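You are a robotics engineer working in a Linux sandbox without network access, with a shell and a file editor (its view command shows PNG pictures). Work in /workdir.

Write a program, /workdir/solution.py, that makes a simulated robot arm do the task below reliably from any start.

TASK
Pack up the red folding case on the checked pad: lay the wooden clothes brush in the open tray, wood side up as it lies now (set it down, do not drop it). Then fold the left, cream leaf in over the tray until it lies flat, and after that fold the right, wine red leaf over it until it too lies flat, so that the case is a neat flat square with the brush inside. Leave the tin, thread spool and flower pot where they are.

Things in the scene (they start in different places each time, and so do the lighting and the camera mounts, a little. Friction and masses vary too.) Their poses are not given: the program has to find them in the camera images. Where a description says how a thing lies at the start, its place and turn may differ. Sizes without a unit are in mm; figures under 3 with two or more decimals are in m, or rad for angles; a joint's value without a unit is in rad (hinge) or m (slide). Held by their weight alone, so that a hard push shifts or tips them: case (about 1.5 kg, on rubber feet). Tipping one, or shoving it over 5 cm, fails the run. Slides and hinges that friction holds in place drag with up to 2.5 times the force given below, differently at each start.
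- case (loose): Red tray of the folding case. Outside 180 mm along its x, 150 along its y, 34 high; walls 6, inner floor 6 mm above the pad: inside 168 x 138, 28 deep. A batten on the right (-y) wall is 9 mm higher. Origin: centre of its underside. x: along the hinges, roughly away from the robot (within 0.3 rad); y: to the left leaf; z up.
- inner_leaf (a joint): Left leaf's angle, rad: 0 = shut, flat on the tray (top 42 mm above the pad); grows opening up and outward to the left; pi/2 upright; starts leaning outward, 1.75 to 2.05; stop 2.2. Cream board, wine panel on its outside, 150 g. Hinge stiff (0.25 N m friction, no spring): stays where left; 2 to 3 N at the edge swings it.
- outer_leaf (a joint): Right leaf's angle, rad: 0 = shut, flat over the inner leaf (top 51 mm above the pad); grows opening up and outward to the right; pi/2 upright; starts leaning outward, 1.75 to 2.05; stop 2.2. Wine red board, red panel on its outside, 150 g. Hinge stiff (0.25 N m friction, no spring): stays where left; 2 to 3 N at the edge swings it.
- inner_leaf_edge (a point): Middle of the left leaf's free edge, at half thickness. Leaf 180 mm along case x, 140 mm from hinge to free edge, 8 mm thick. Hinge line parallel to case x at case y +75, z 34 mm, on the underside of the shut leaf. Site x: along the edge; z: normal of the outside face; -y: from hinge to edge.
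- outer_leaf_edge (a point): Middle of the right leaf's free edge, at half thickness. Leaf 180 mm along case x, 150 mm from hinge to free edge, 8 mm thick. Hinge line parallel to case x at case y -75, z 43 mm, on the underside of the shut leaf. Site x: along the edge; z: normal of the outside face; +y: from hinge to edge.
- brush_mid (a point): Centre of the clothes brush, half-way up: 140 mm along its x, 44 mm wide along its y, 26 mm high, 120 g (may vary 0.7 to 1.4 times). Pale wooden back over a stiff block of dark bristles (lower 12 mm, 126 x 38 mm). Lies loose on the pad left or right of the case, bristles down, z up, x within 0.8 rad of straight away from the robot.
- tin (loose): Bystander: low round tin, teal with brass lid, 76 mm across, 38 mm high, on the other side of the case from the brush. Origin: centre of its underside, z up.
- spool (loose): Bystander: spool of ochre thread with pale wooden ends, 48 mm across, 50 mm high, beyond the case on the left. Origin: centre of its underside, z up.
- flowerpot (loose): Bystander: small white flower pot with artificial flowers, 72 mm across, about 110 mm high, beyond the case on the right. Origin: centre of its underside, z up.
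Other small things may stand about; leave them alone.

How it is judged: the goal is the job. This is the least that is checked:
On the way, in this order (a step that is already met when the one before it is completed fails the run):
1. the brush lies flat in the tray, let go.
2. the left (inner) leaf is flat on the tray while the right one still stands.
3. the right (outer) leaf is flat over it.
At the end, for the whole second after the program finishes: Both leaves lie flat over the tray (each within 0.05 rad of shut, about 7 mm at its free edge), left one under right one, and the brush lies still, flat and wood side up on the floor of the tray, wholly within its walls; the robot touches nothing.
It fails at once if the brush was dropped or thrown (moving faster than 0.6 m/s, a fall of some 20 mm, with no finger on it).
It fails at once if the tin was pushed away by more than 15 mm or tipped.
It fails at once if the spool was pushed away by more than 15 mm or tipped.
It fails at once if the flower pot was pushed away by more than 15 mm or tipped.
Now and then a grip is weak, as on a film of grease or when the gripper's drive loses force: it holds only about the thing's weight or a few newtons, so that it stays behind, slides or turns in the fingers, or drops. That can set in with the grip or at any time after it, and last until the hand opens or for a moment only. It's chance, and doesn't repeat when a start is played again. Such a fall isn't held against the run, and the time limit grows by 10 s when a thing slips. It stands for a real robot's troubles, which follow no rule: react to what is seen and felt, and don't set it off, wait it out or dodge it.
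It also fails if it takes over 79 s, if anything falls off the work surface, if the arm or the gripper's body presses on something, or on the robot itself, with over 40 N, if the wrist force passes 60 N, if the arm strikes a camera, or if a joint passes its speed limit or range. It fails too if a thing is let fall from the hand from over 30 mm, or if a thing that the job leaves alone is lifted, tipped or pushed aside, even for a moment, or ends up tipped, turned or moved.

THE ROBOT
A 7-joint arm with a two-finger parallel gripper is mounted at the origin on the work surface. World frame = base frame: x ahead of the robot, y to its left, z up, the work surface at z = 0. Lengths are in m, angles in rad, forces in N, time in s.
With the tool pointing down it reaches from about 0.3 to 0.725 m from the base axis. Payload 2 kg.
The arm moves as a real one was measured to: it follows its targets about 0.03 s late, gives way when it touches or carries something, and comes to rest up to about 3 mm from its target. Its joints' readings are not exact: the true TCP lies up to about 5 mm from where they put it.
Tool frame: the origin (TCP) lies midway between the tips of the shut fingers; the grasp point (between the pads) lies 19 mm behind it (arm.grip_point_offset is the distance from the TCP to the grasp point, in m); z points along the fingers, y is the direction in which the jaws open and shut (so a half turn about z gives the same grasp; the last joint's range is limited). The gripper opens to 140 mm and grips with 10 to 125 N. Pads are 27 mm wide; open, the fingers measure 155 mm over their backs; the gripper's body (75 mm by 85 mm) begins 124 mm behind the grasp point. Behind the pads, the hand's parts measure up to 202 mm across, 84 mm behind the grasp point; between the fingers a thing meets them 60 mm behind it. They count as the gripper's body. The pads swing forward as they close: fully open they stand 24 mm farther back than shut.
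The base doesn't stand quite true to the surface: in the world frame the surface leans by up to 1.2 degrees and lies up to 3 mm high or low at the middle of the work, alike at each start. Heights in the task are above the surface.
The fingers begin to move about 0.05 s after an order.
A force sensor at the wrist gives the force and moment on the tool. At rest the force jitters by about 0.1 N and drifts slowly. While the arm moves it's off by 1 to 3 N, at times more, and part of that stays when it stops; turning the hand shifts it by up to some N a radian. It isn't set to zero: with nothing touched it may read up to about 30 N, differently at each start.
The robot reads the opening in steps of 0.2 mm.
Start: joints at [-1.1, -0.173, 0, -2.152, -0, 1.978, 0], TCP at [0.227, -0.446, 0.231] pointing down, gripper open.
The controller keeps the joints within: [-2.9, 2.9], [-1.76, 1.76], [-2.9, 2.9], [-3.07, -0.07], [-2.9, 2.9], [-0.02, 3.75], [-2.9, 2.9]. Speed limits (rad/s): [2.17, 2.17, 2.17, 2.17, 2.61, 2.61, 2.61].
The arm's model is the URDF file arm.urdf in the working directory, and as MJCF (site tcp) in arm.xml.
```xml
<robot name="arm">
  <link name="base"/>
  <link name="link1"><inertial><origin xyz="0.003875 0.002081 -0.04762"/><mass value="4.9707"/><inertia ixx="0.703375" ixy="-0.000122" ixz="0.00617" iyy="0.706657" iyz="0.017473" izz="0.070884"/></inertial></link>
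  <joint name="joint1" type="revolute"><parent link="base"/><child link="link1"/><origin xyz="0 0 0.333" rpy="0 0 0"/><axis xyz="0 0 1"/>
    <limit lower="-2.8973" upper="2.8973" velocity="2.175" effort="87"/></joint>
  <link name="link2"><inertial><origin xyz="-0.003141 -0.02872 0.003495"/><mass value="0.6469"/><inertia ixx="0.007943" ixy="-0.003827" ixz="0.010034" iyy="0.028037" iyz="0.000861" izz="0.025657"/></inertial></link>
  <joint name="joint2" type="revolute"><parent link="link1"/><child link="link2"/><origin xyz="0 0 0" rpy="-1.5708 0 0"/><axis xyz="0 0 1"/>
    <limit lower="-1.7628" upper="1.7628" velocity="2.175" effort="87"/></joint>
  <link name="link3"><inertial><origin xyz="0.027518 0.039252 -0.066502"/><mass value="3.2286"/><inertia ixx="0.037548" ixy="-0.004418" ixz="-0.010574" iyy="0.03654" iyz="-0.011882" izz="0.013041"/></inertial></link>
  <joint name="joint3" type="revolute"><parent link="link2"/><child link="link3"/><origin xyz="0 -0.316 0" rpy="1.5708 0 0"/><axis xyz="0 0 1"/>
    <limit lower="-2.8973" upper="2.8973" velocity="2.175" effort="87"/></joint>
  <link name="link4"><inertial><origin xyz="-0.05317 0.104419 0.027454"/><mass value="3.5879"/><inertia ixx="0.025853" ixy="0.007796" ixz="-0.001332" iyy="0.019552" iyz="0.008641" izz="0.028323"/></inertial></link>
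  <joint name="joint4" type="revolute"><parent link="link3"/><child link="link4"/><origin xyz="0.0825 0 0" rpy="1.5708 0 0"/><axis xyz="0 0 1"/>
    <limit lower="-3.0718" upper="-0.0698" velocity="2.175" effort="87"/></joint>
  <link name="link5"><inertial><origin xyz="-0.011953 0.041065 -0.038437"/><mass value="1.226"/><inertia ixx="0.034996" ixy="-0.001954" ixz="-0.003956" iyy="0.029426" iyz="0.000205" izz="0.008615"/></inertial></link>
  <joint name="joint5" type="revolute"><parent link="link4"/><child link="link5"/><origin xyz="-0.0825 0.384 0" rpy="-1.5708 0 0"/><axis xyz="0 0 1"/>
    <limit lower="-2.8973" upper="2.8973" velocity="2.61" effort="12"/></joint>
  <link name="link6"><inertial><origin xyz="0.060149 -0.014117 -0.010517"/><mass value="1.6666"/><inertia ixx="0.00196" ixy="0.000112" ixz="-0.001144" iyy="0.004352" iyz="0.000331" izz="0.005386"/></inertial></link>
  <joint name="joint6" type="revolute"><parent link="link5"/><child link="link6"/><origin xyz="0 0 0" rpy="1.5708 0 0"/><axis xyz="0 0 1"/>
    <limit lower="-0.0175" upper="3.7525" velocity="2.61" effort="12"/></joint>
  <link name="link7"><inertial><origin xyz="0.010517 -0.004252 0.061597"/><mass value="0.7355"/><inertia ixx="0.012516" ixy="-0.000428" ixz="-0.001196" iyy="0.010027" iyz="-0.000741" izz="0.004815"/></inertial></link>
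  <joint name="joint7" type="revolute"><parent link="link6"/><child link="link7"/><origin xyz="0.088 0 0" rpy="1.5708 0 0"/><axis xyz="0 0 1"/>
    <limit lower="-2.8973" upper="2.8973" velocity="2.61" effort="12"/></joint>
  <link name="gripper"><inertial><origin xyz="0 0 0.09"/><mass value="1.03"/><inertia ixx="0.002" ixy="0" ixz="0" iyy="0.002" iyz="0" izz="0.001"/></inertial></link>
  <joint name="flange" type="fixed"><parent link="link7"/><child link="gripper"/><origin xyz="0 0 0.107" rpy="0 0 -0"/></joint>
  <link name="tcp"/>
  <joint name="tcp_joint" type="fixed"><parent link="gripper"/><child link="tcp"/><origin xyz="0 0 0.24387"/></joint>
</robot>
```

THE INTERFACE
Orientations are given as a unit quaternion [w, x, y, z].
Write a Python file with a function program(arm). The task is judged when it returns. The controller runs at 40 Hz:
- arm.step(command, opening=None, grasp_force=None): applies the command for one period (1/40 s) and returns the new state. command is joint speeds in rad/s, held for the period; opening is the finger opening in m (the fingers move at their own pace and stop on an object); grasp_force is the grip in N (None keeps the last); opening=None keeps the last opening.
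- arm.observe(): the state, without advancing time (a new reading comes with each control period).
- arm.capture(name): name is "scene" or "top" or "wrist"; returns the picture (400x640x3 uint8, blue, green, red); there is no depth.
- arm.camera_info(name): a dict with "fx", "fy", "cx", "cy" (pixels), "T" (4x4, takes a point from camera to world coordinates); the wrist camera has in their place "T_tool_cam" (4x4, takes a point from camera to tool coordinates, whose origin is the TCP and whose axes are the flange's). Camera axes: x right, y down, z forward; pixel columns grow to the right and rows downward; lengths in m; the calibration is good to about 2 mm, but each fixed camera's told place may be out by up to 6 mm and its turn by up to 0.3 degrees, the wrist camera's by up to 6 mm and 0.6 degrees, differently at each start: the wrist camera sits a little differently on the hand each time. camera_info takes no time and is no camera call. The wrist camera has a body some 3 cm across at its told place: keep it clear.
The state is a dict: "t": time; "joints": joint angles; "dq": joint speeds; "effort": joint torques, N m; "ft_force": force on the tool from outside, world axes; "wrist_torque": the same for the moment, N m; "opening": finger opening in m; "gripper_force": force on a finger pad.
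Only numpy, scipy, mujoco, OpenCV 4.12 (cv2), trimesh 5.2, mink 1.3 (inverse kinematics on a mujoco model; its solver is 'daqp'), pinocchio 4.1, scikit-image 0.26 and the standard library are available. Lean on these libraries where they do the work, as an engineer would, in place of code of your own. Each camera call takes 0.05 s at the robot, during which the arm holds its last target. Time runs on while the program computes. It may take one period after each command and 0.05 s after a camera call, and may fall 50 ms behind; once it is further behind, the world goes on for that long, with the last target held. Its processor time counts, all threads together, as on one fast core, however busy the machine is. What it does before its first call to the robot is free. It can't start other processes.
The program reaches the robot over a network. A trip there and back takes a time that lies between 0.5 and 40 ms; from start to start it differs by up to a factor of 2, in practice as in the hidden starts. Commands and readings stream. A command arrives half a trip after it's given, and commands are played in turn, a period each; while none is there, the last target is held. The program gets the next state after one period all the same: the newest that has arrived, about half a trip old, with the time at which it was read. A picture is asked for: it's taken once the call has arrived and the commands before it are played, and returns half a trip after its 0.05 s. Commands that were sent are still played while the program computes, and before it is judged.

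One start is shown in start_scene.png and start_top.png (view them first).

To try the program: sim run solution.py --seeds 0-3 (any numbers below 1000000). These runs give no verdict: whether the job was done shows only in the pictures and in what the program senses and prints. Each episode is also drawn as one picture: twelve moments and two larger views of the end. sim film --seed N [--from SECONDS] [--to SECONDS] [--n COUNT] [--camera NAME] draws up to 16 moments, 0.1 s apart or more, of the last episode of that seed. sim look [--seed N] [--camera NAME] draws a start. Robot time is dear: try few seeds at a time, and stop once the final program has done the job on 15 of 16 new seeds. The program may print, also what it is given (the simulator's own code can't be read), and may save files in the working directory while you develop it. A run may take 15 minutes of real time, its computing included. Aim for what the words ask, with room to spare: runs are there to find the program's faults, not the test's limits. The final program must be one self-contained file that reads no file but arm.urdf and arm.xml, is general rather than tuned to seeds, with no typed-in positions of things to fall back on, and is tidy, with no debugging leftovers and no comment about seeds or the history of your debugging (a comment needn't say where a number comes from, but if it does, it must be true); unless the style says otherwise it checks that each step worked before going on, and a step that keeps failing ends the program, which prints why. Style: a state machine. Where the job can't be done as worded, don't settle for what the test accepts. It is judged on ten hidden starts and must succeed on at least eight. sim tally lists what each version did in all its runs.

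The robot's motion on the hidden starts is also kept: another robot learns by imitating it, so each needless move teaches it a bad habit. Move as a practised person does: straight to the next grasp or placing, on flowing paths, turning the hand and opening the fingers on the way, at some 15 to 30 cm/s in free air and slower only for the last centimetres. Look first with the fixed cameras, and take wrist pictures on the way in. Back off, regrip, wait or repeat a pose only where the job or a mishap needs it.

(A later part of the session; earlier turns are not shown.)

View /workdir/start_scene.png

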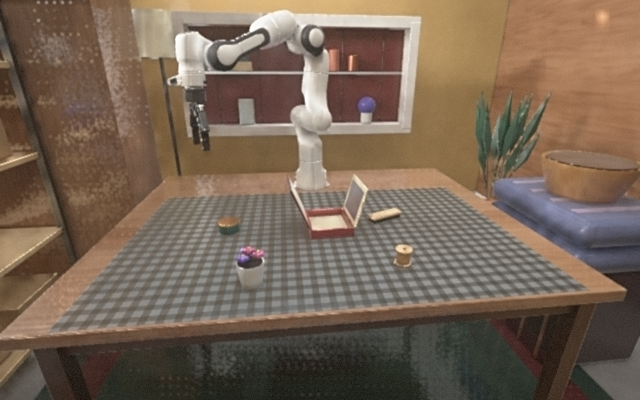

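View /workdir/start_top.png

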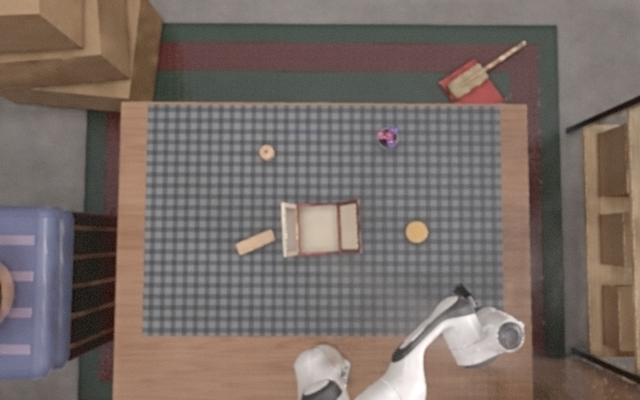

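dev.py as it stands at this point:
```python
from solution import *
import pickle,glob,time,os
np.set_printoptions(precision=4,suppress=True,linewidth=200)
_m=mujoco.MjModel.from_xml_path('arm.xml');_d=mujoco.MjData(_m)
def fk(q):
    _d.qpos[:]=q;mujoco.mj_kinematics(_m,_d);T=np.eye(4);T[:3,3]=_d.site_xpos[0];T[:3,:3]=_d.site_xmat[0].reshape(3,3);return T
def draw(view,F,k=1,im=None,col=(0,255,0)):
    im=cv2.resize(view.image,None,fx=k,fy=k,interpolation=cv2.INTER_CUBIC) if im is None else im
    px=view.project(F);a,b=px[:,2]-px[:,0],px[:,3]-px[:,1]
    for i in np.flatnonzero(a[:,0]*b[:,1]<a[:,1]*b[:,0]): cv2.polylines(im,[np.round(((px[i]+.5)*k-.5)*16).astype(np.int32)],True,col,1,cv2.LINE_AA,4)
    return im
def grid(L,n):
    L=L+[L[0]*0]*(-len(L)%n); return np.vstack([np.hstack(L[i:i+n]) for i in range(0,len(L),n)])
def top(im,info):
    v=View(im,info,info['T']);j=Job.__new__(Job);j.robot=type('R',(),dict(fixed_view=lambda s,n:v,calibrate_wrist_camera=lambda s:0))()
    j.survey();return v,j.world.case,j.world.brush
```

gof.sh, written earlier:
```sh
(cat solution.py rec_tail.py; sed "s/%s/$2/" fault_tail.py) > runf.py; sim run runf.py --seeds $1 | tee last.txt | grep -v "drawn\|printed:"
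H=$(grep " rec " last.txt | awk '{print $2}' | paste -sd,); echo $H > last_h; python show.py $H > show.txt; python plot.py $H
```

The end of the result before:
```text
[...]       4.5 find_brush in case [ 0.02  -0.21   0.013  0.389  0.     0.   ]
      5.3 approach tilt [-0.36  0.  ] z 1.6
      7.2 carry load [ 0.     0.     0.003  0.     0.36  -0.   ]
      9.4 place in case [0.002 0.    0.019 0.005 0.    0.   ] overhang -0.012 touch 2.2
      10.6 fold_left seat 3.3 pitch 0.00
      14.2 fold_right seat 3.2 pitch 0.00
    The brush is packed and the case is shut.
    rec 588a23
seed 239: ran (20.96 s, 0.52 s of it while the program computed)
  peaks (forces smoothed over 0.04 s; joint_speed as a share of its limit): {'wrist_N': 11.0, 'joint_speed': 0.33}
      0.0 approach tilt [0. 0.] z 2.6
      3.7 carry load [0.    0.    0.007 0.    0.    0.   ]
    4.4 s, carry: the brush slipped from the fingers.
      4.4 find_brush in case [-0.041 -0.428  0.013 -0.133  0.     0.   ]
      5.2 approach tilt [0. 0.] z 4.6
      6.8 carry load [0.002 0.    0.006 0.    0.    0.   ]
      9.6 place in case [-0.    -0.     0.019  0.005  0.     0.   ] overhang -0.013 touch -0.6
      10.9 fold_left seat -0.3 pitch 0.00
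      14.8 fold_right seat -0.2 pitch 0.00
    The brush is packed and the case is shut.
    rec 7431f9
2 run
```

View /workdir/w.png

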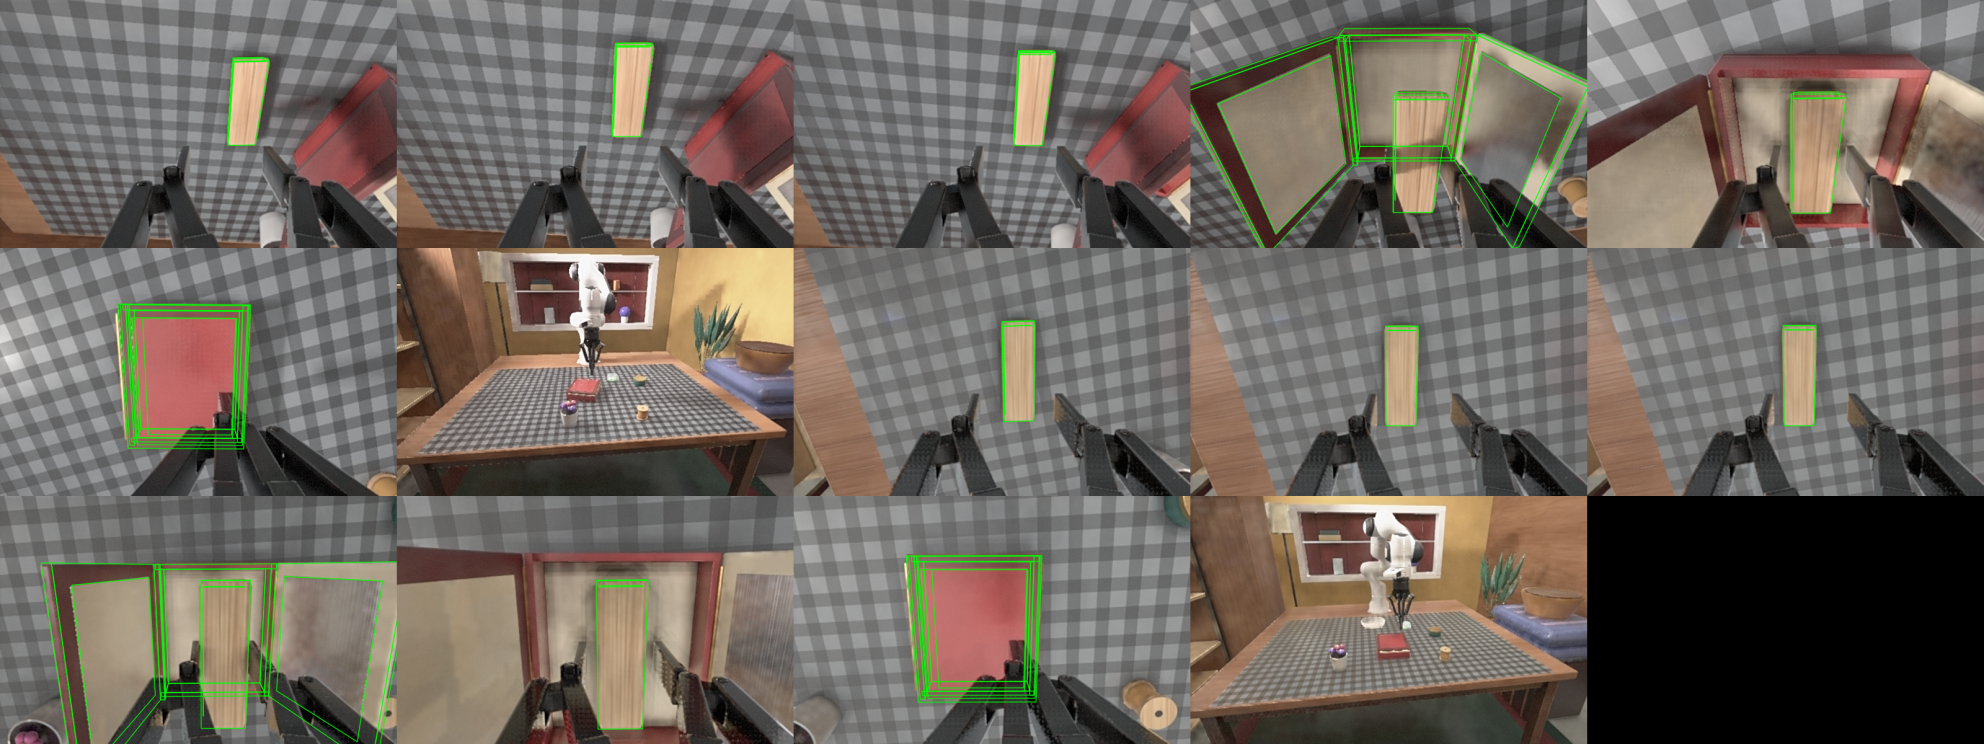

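```bash
cd /workdir; python -c "
import numpy as np;R=np.load('starts.npy');print(R[[28,56,160]][:,[0,1,6,7]])"; bash gof.sh 128,156,260 "(0.95,1.55)"
```

View /workdir/w.png

```text
[[ 0.70972214  0.0617381   0.49954435 -0.32631641]
 [ 0.43021658 -0.08765558  0.57525991 -0.25871727]
 [ 0.64679511  0.0666658   0.58722345  0.23789432]]
seed 128: ran (8.72 s, 0.78 s of it while the program computed)
  peaks (forces smoothed over 0.04 s; joint_speed as a share of its limit): {'wrist_N': 5.89, 'joint_speed': 0.32}
      0.0 approach tilt [0. 0.] z -0.7
      3.4 carry load [0.    0.    0.007 0.    0.    0.   ]
    4.9 s, carry: the brush slipped from the fingers.
      4.9 find_brush in case [-0.19  -0.403  0.013 -0.273  0.     0.   ]
    Stopped: the brush is nowhere to be seen wood side up.
    rec fda9e1
seed 156: ran (10.81 s, 1.14 s of it while the program computed)
  peaks (forces smoothed over 0.04 s; joint_speed as a share of its limit): {'wrist_N': 6.32, 'joint_speed': 0.35}
      0.0 approach tilt [0. 0.] z -0.3
      3.9 carry load [0.    0.    0.007 0.    0.    0.   ]
    5.4 s, carry: the brush slipped from the fingers.
      5.4 find_brush in case [ 0.29   0.283  0.013 -0.063  0.     0.   ]
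      5.8 approach tilt [0. 0.] z -0.3
    8.1 s, approach: the brush is not where it was expected.
      8.1 find_brush in case [ 0.29   0.283  0.013 -0.063  0.     0.   ]
      8.2 approach tilt [0. 0.] z -0.3
    8.6 s, approach: the brush is not where it was expected.
      8.6 find_brush in case [ 0.29   0.283  0.013 -0.063  0.     0.   ]
      8.7 approach tilt [0. 0.] z -0.3
    9.1 s, approach: the brush is not where it was expected.
      9.1 find_brush in case [ 0.29   0.283  0.013 -0.063  0.     0.   ]
    Stopped: the step 'approach' keeps failing.
    rec 06fe86
seed 260: ran (9.65 s, 0.71 s of it while the program computed)
  peaks (forces smoothed over 0.04 s; joint_speed as a share of its limit): {'wrist_N': 5.86, 'joint_speed': 0.32}
      0.0 approach tilt [-0.24  0.  ] z 0.8
      5.5 carry load [-0.001  0.     0.005  0.     0.24  -0.   ]
    7.6 s, carry: the brush slipped from the fingers.
      7.6 find_brush in case [ 0.121  0.128  0.013 -0.078  0.     0.   ]
      7.9 approach tilt [-0.24  0.  ] z 0.8
    Stopped: there is no room to grasp the brush.
    rec fc7613
3 run
```

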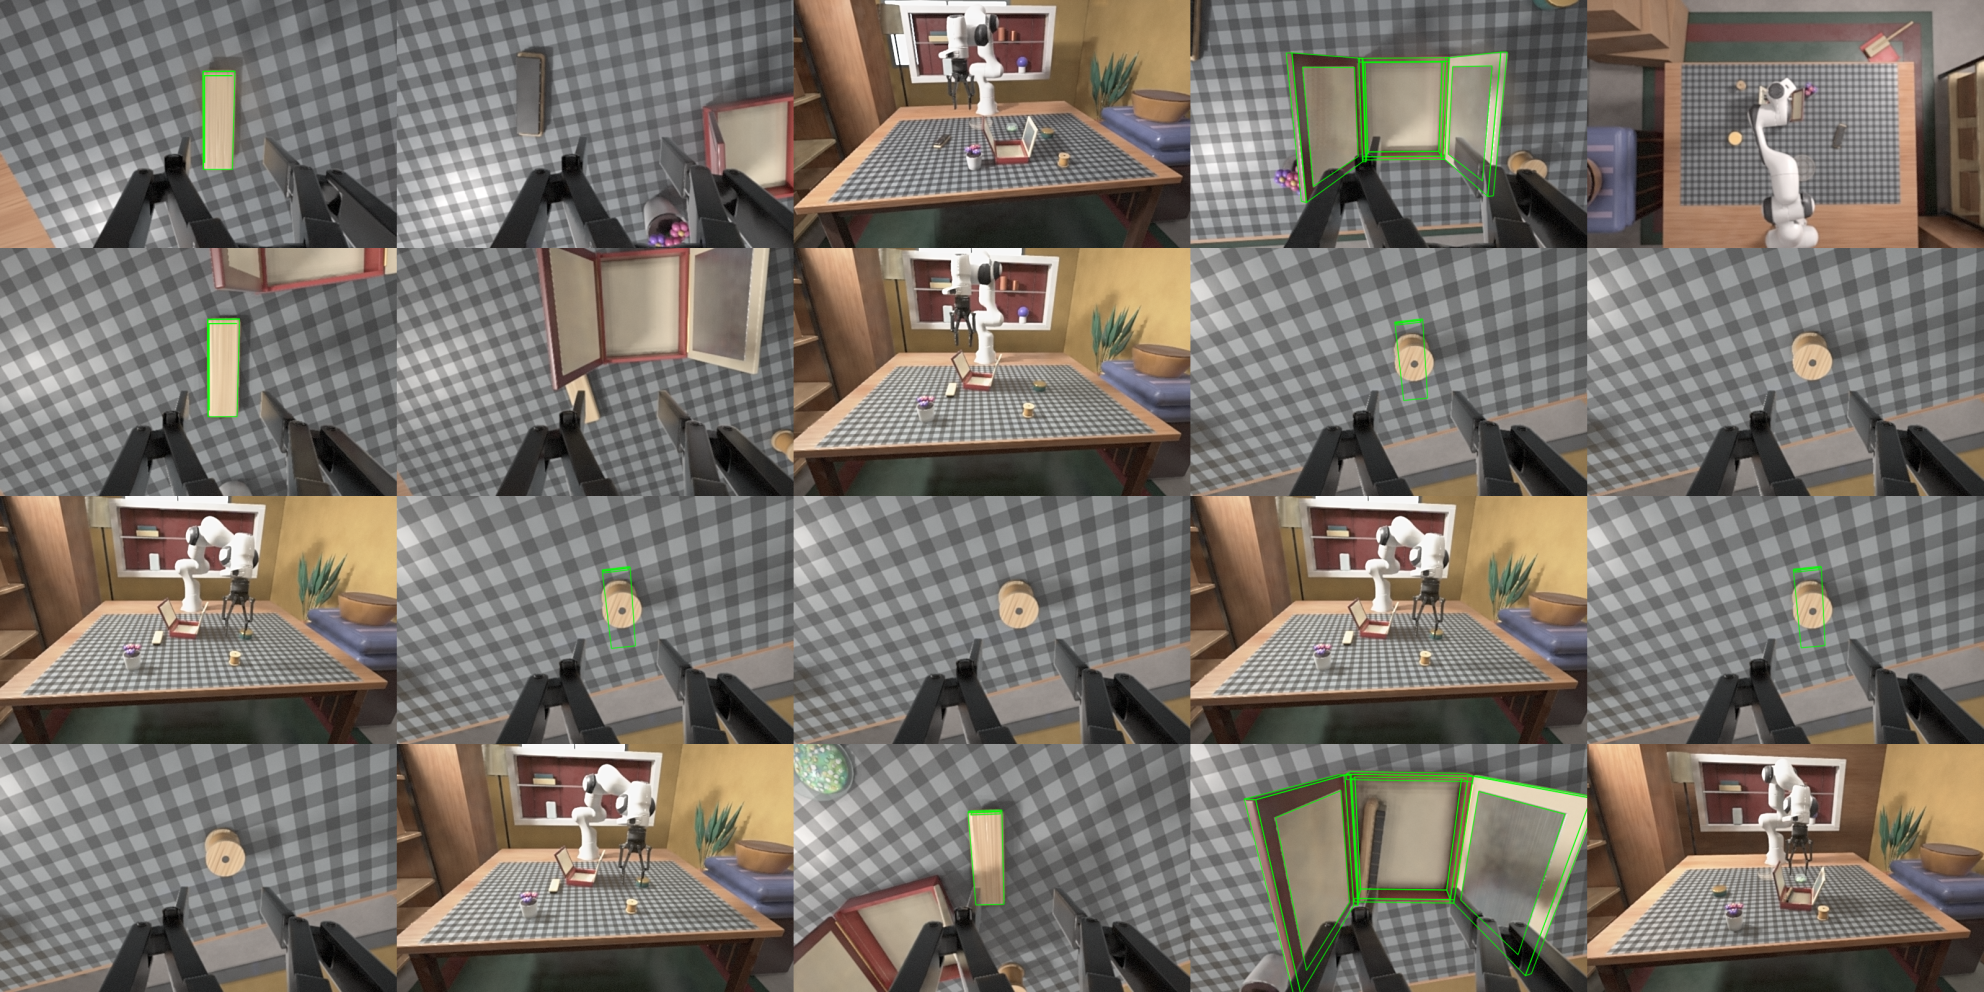

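```bash
cd /workdir; mkdir -p keep; cp data/r_fda9e1.pkl data/r_06fe86.pkl data/r_fc7613.pkl keep/; python - <<'E'
from dev import *
a=pickle.load(open('keep/r_fda9e1.pkl','rb'))['pics'];b=pickle.load(open('keep/r_fc7613.pkl','rb'))['pics']
A=a[3]['im'][70:250,150:290];B=b[3]['im'][60:280,230:400];C=a[6]['im'][170:270,360:440];D=a[4]['im'][195:260,210:270]
L=[cv2.resize(x,(int(x.shape[1]*700/x.shape[0]),700),interpolation=cv2.INTER_CUBIC) for x in(A,B,C)]
cv2.imwrite('w.png',np.hstack(L))
for p,pts in((a[3],[(218,150),(238,150),(260,150)]),(b[3],[(282,160),(298,160),(340,160)])):
    v=View(p['im'],p['info'],np.eye(4));print([cv2.blur(v.tint,(3,9))[y,x] for x,y in pts])
E
sim film --seed 128 --from 4.2 --to 5.4 --n 12 --camera wrist
```

View /workdir/w.png

```text
[array([ 1.4815,  1.7407, 30.037 ], dtype=float32), array([ 6.8148,  8.8889, 16.7333], dtype=float32), array([-2.    , -2.8148, 43.1259], dtype=float32)]
[array([27.5926, 41.5741, 35.4259], dtype=float32), array([ 3.5185,  5.3148, 18.9074], dtype=float32), array([12.4815, 27.3889, 48.2333], dtype=float32)]
picture: /workdir/pics/part_0_128.png
```

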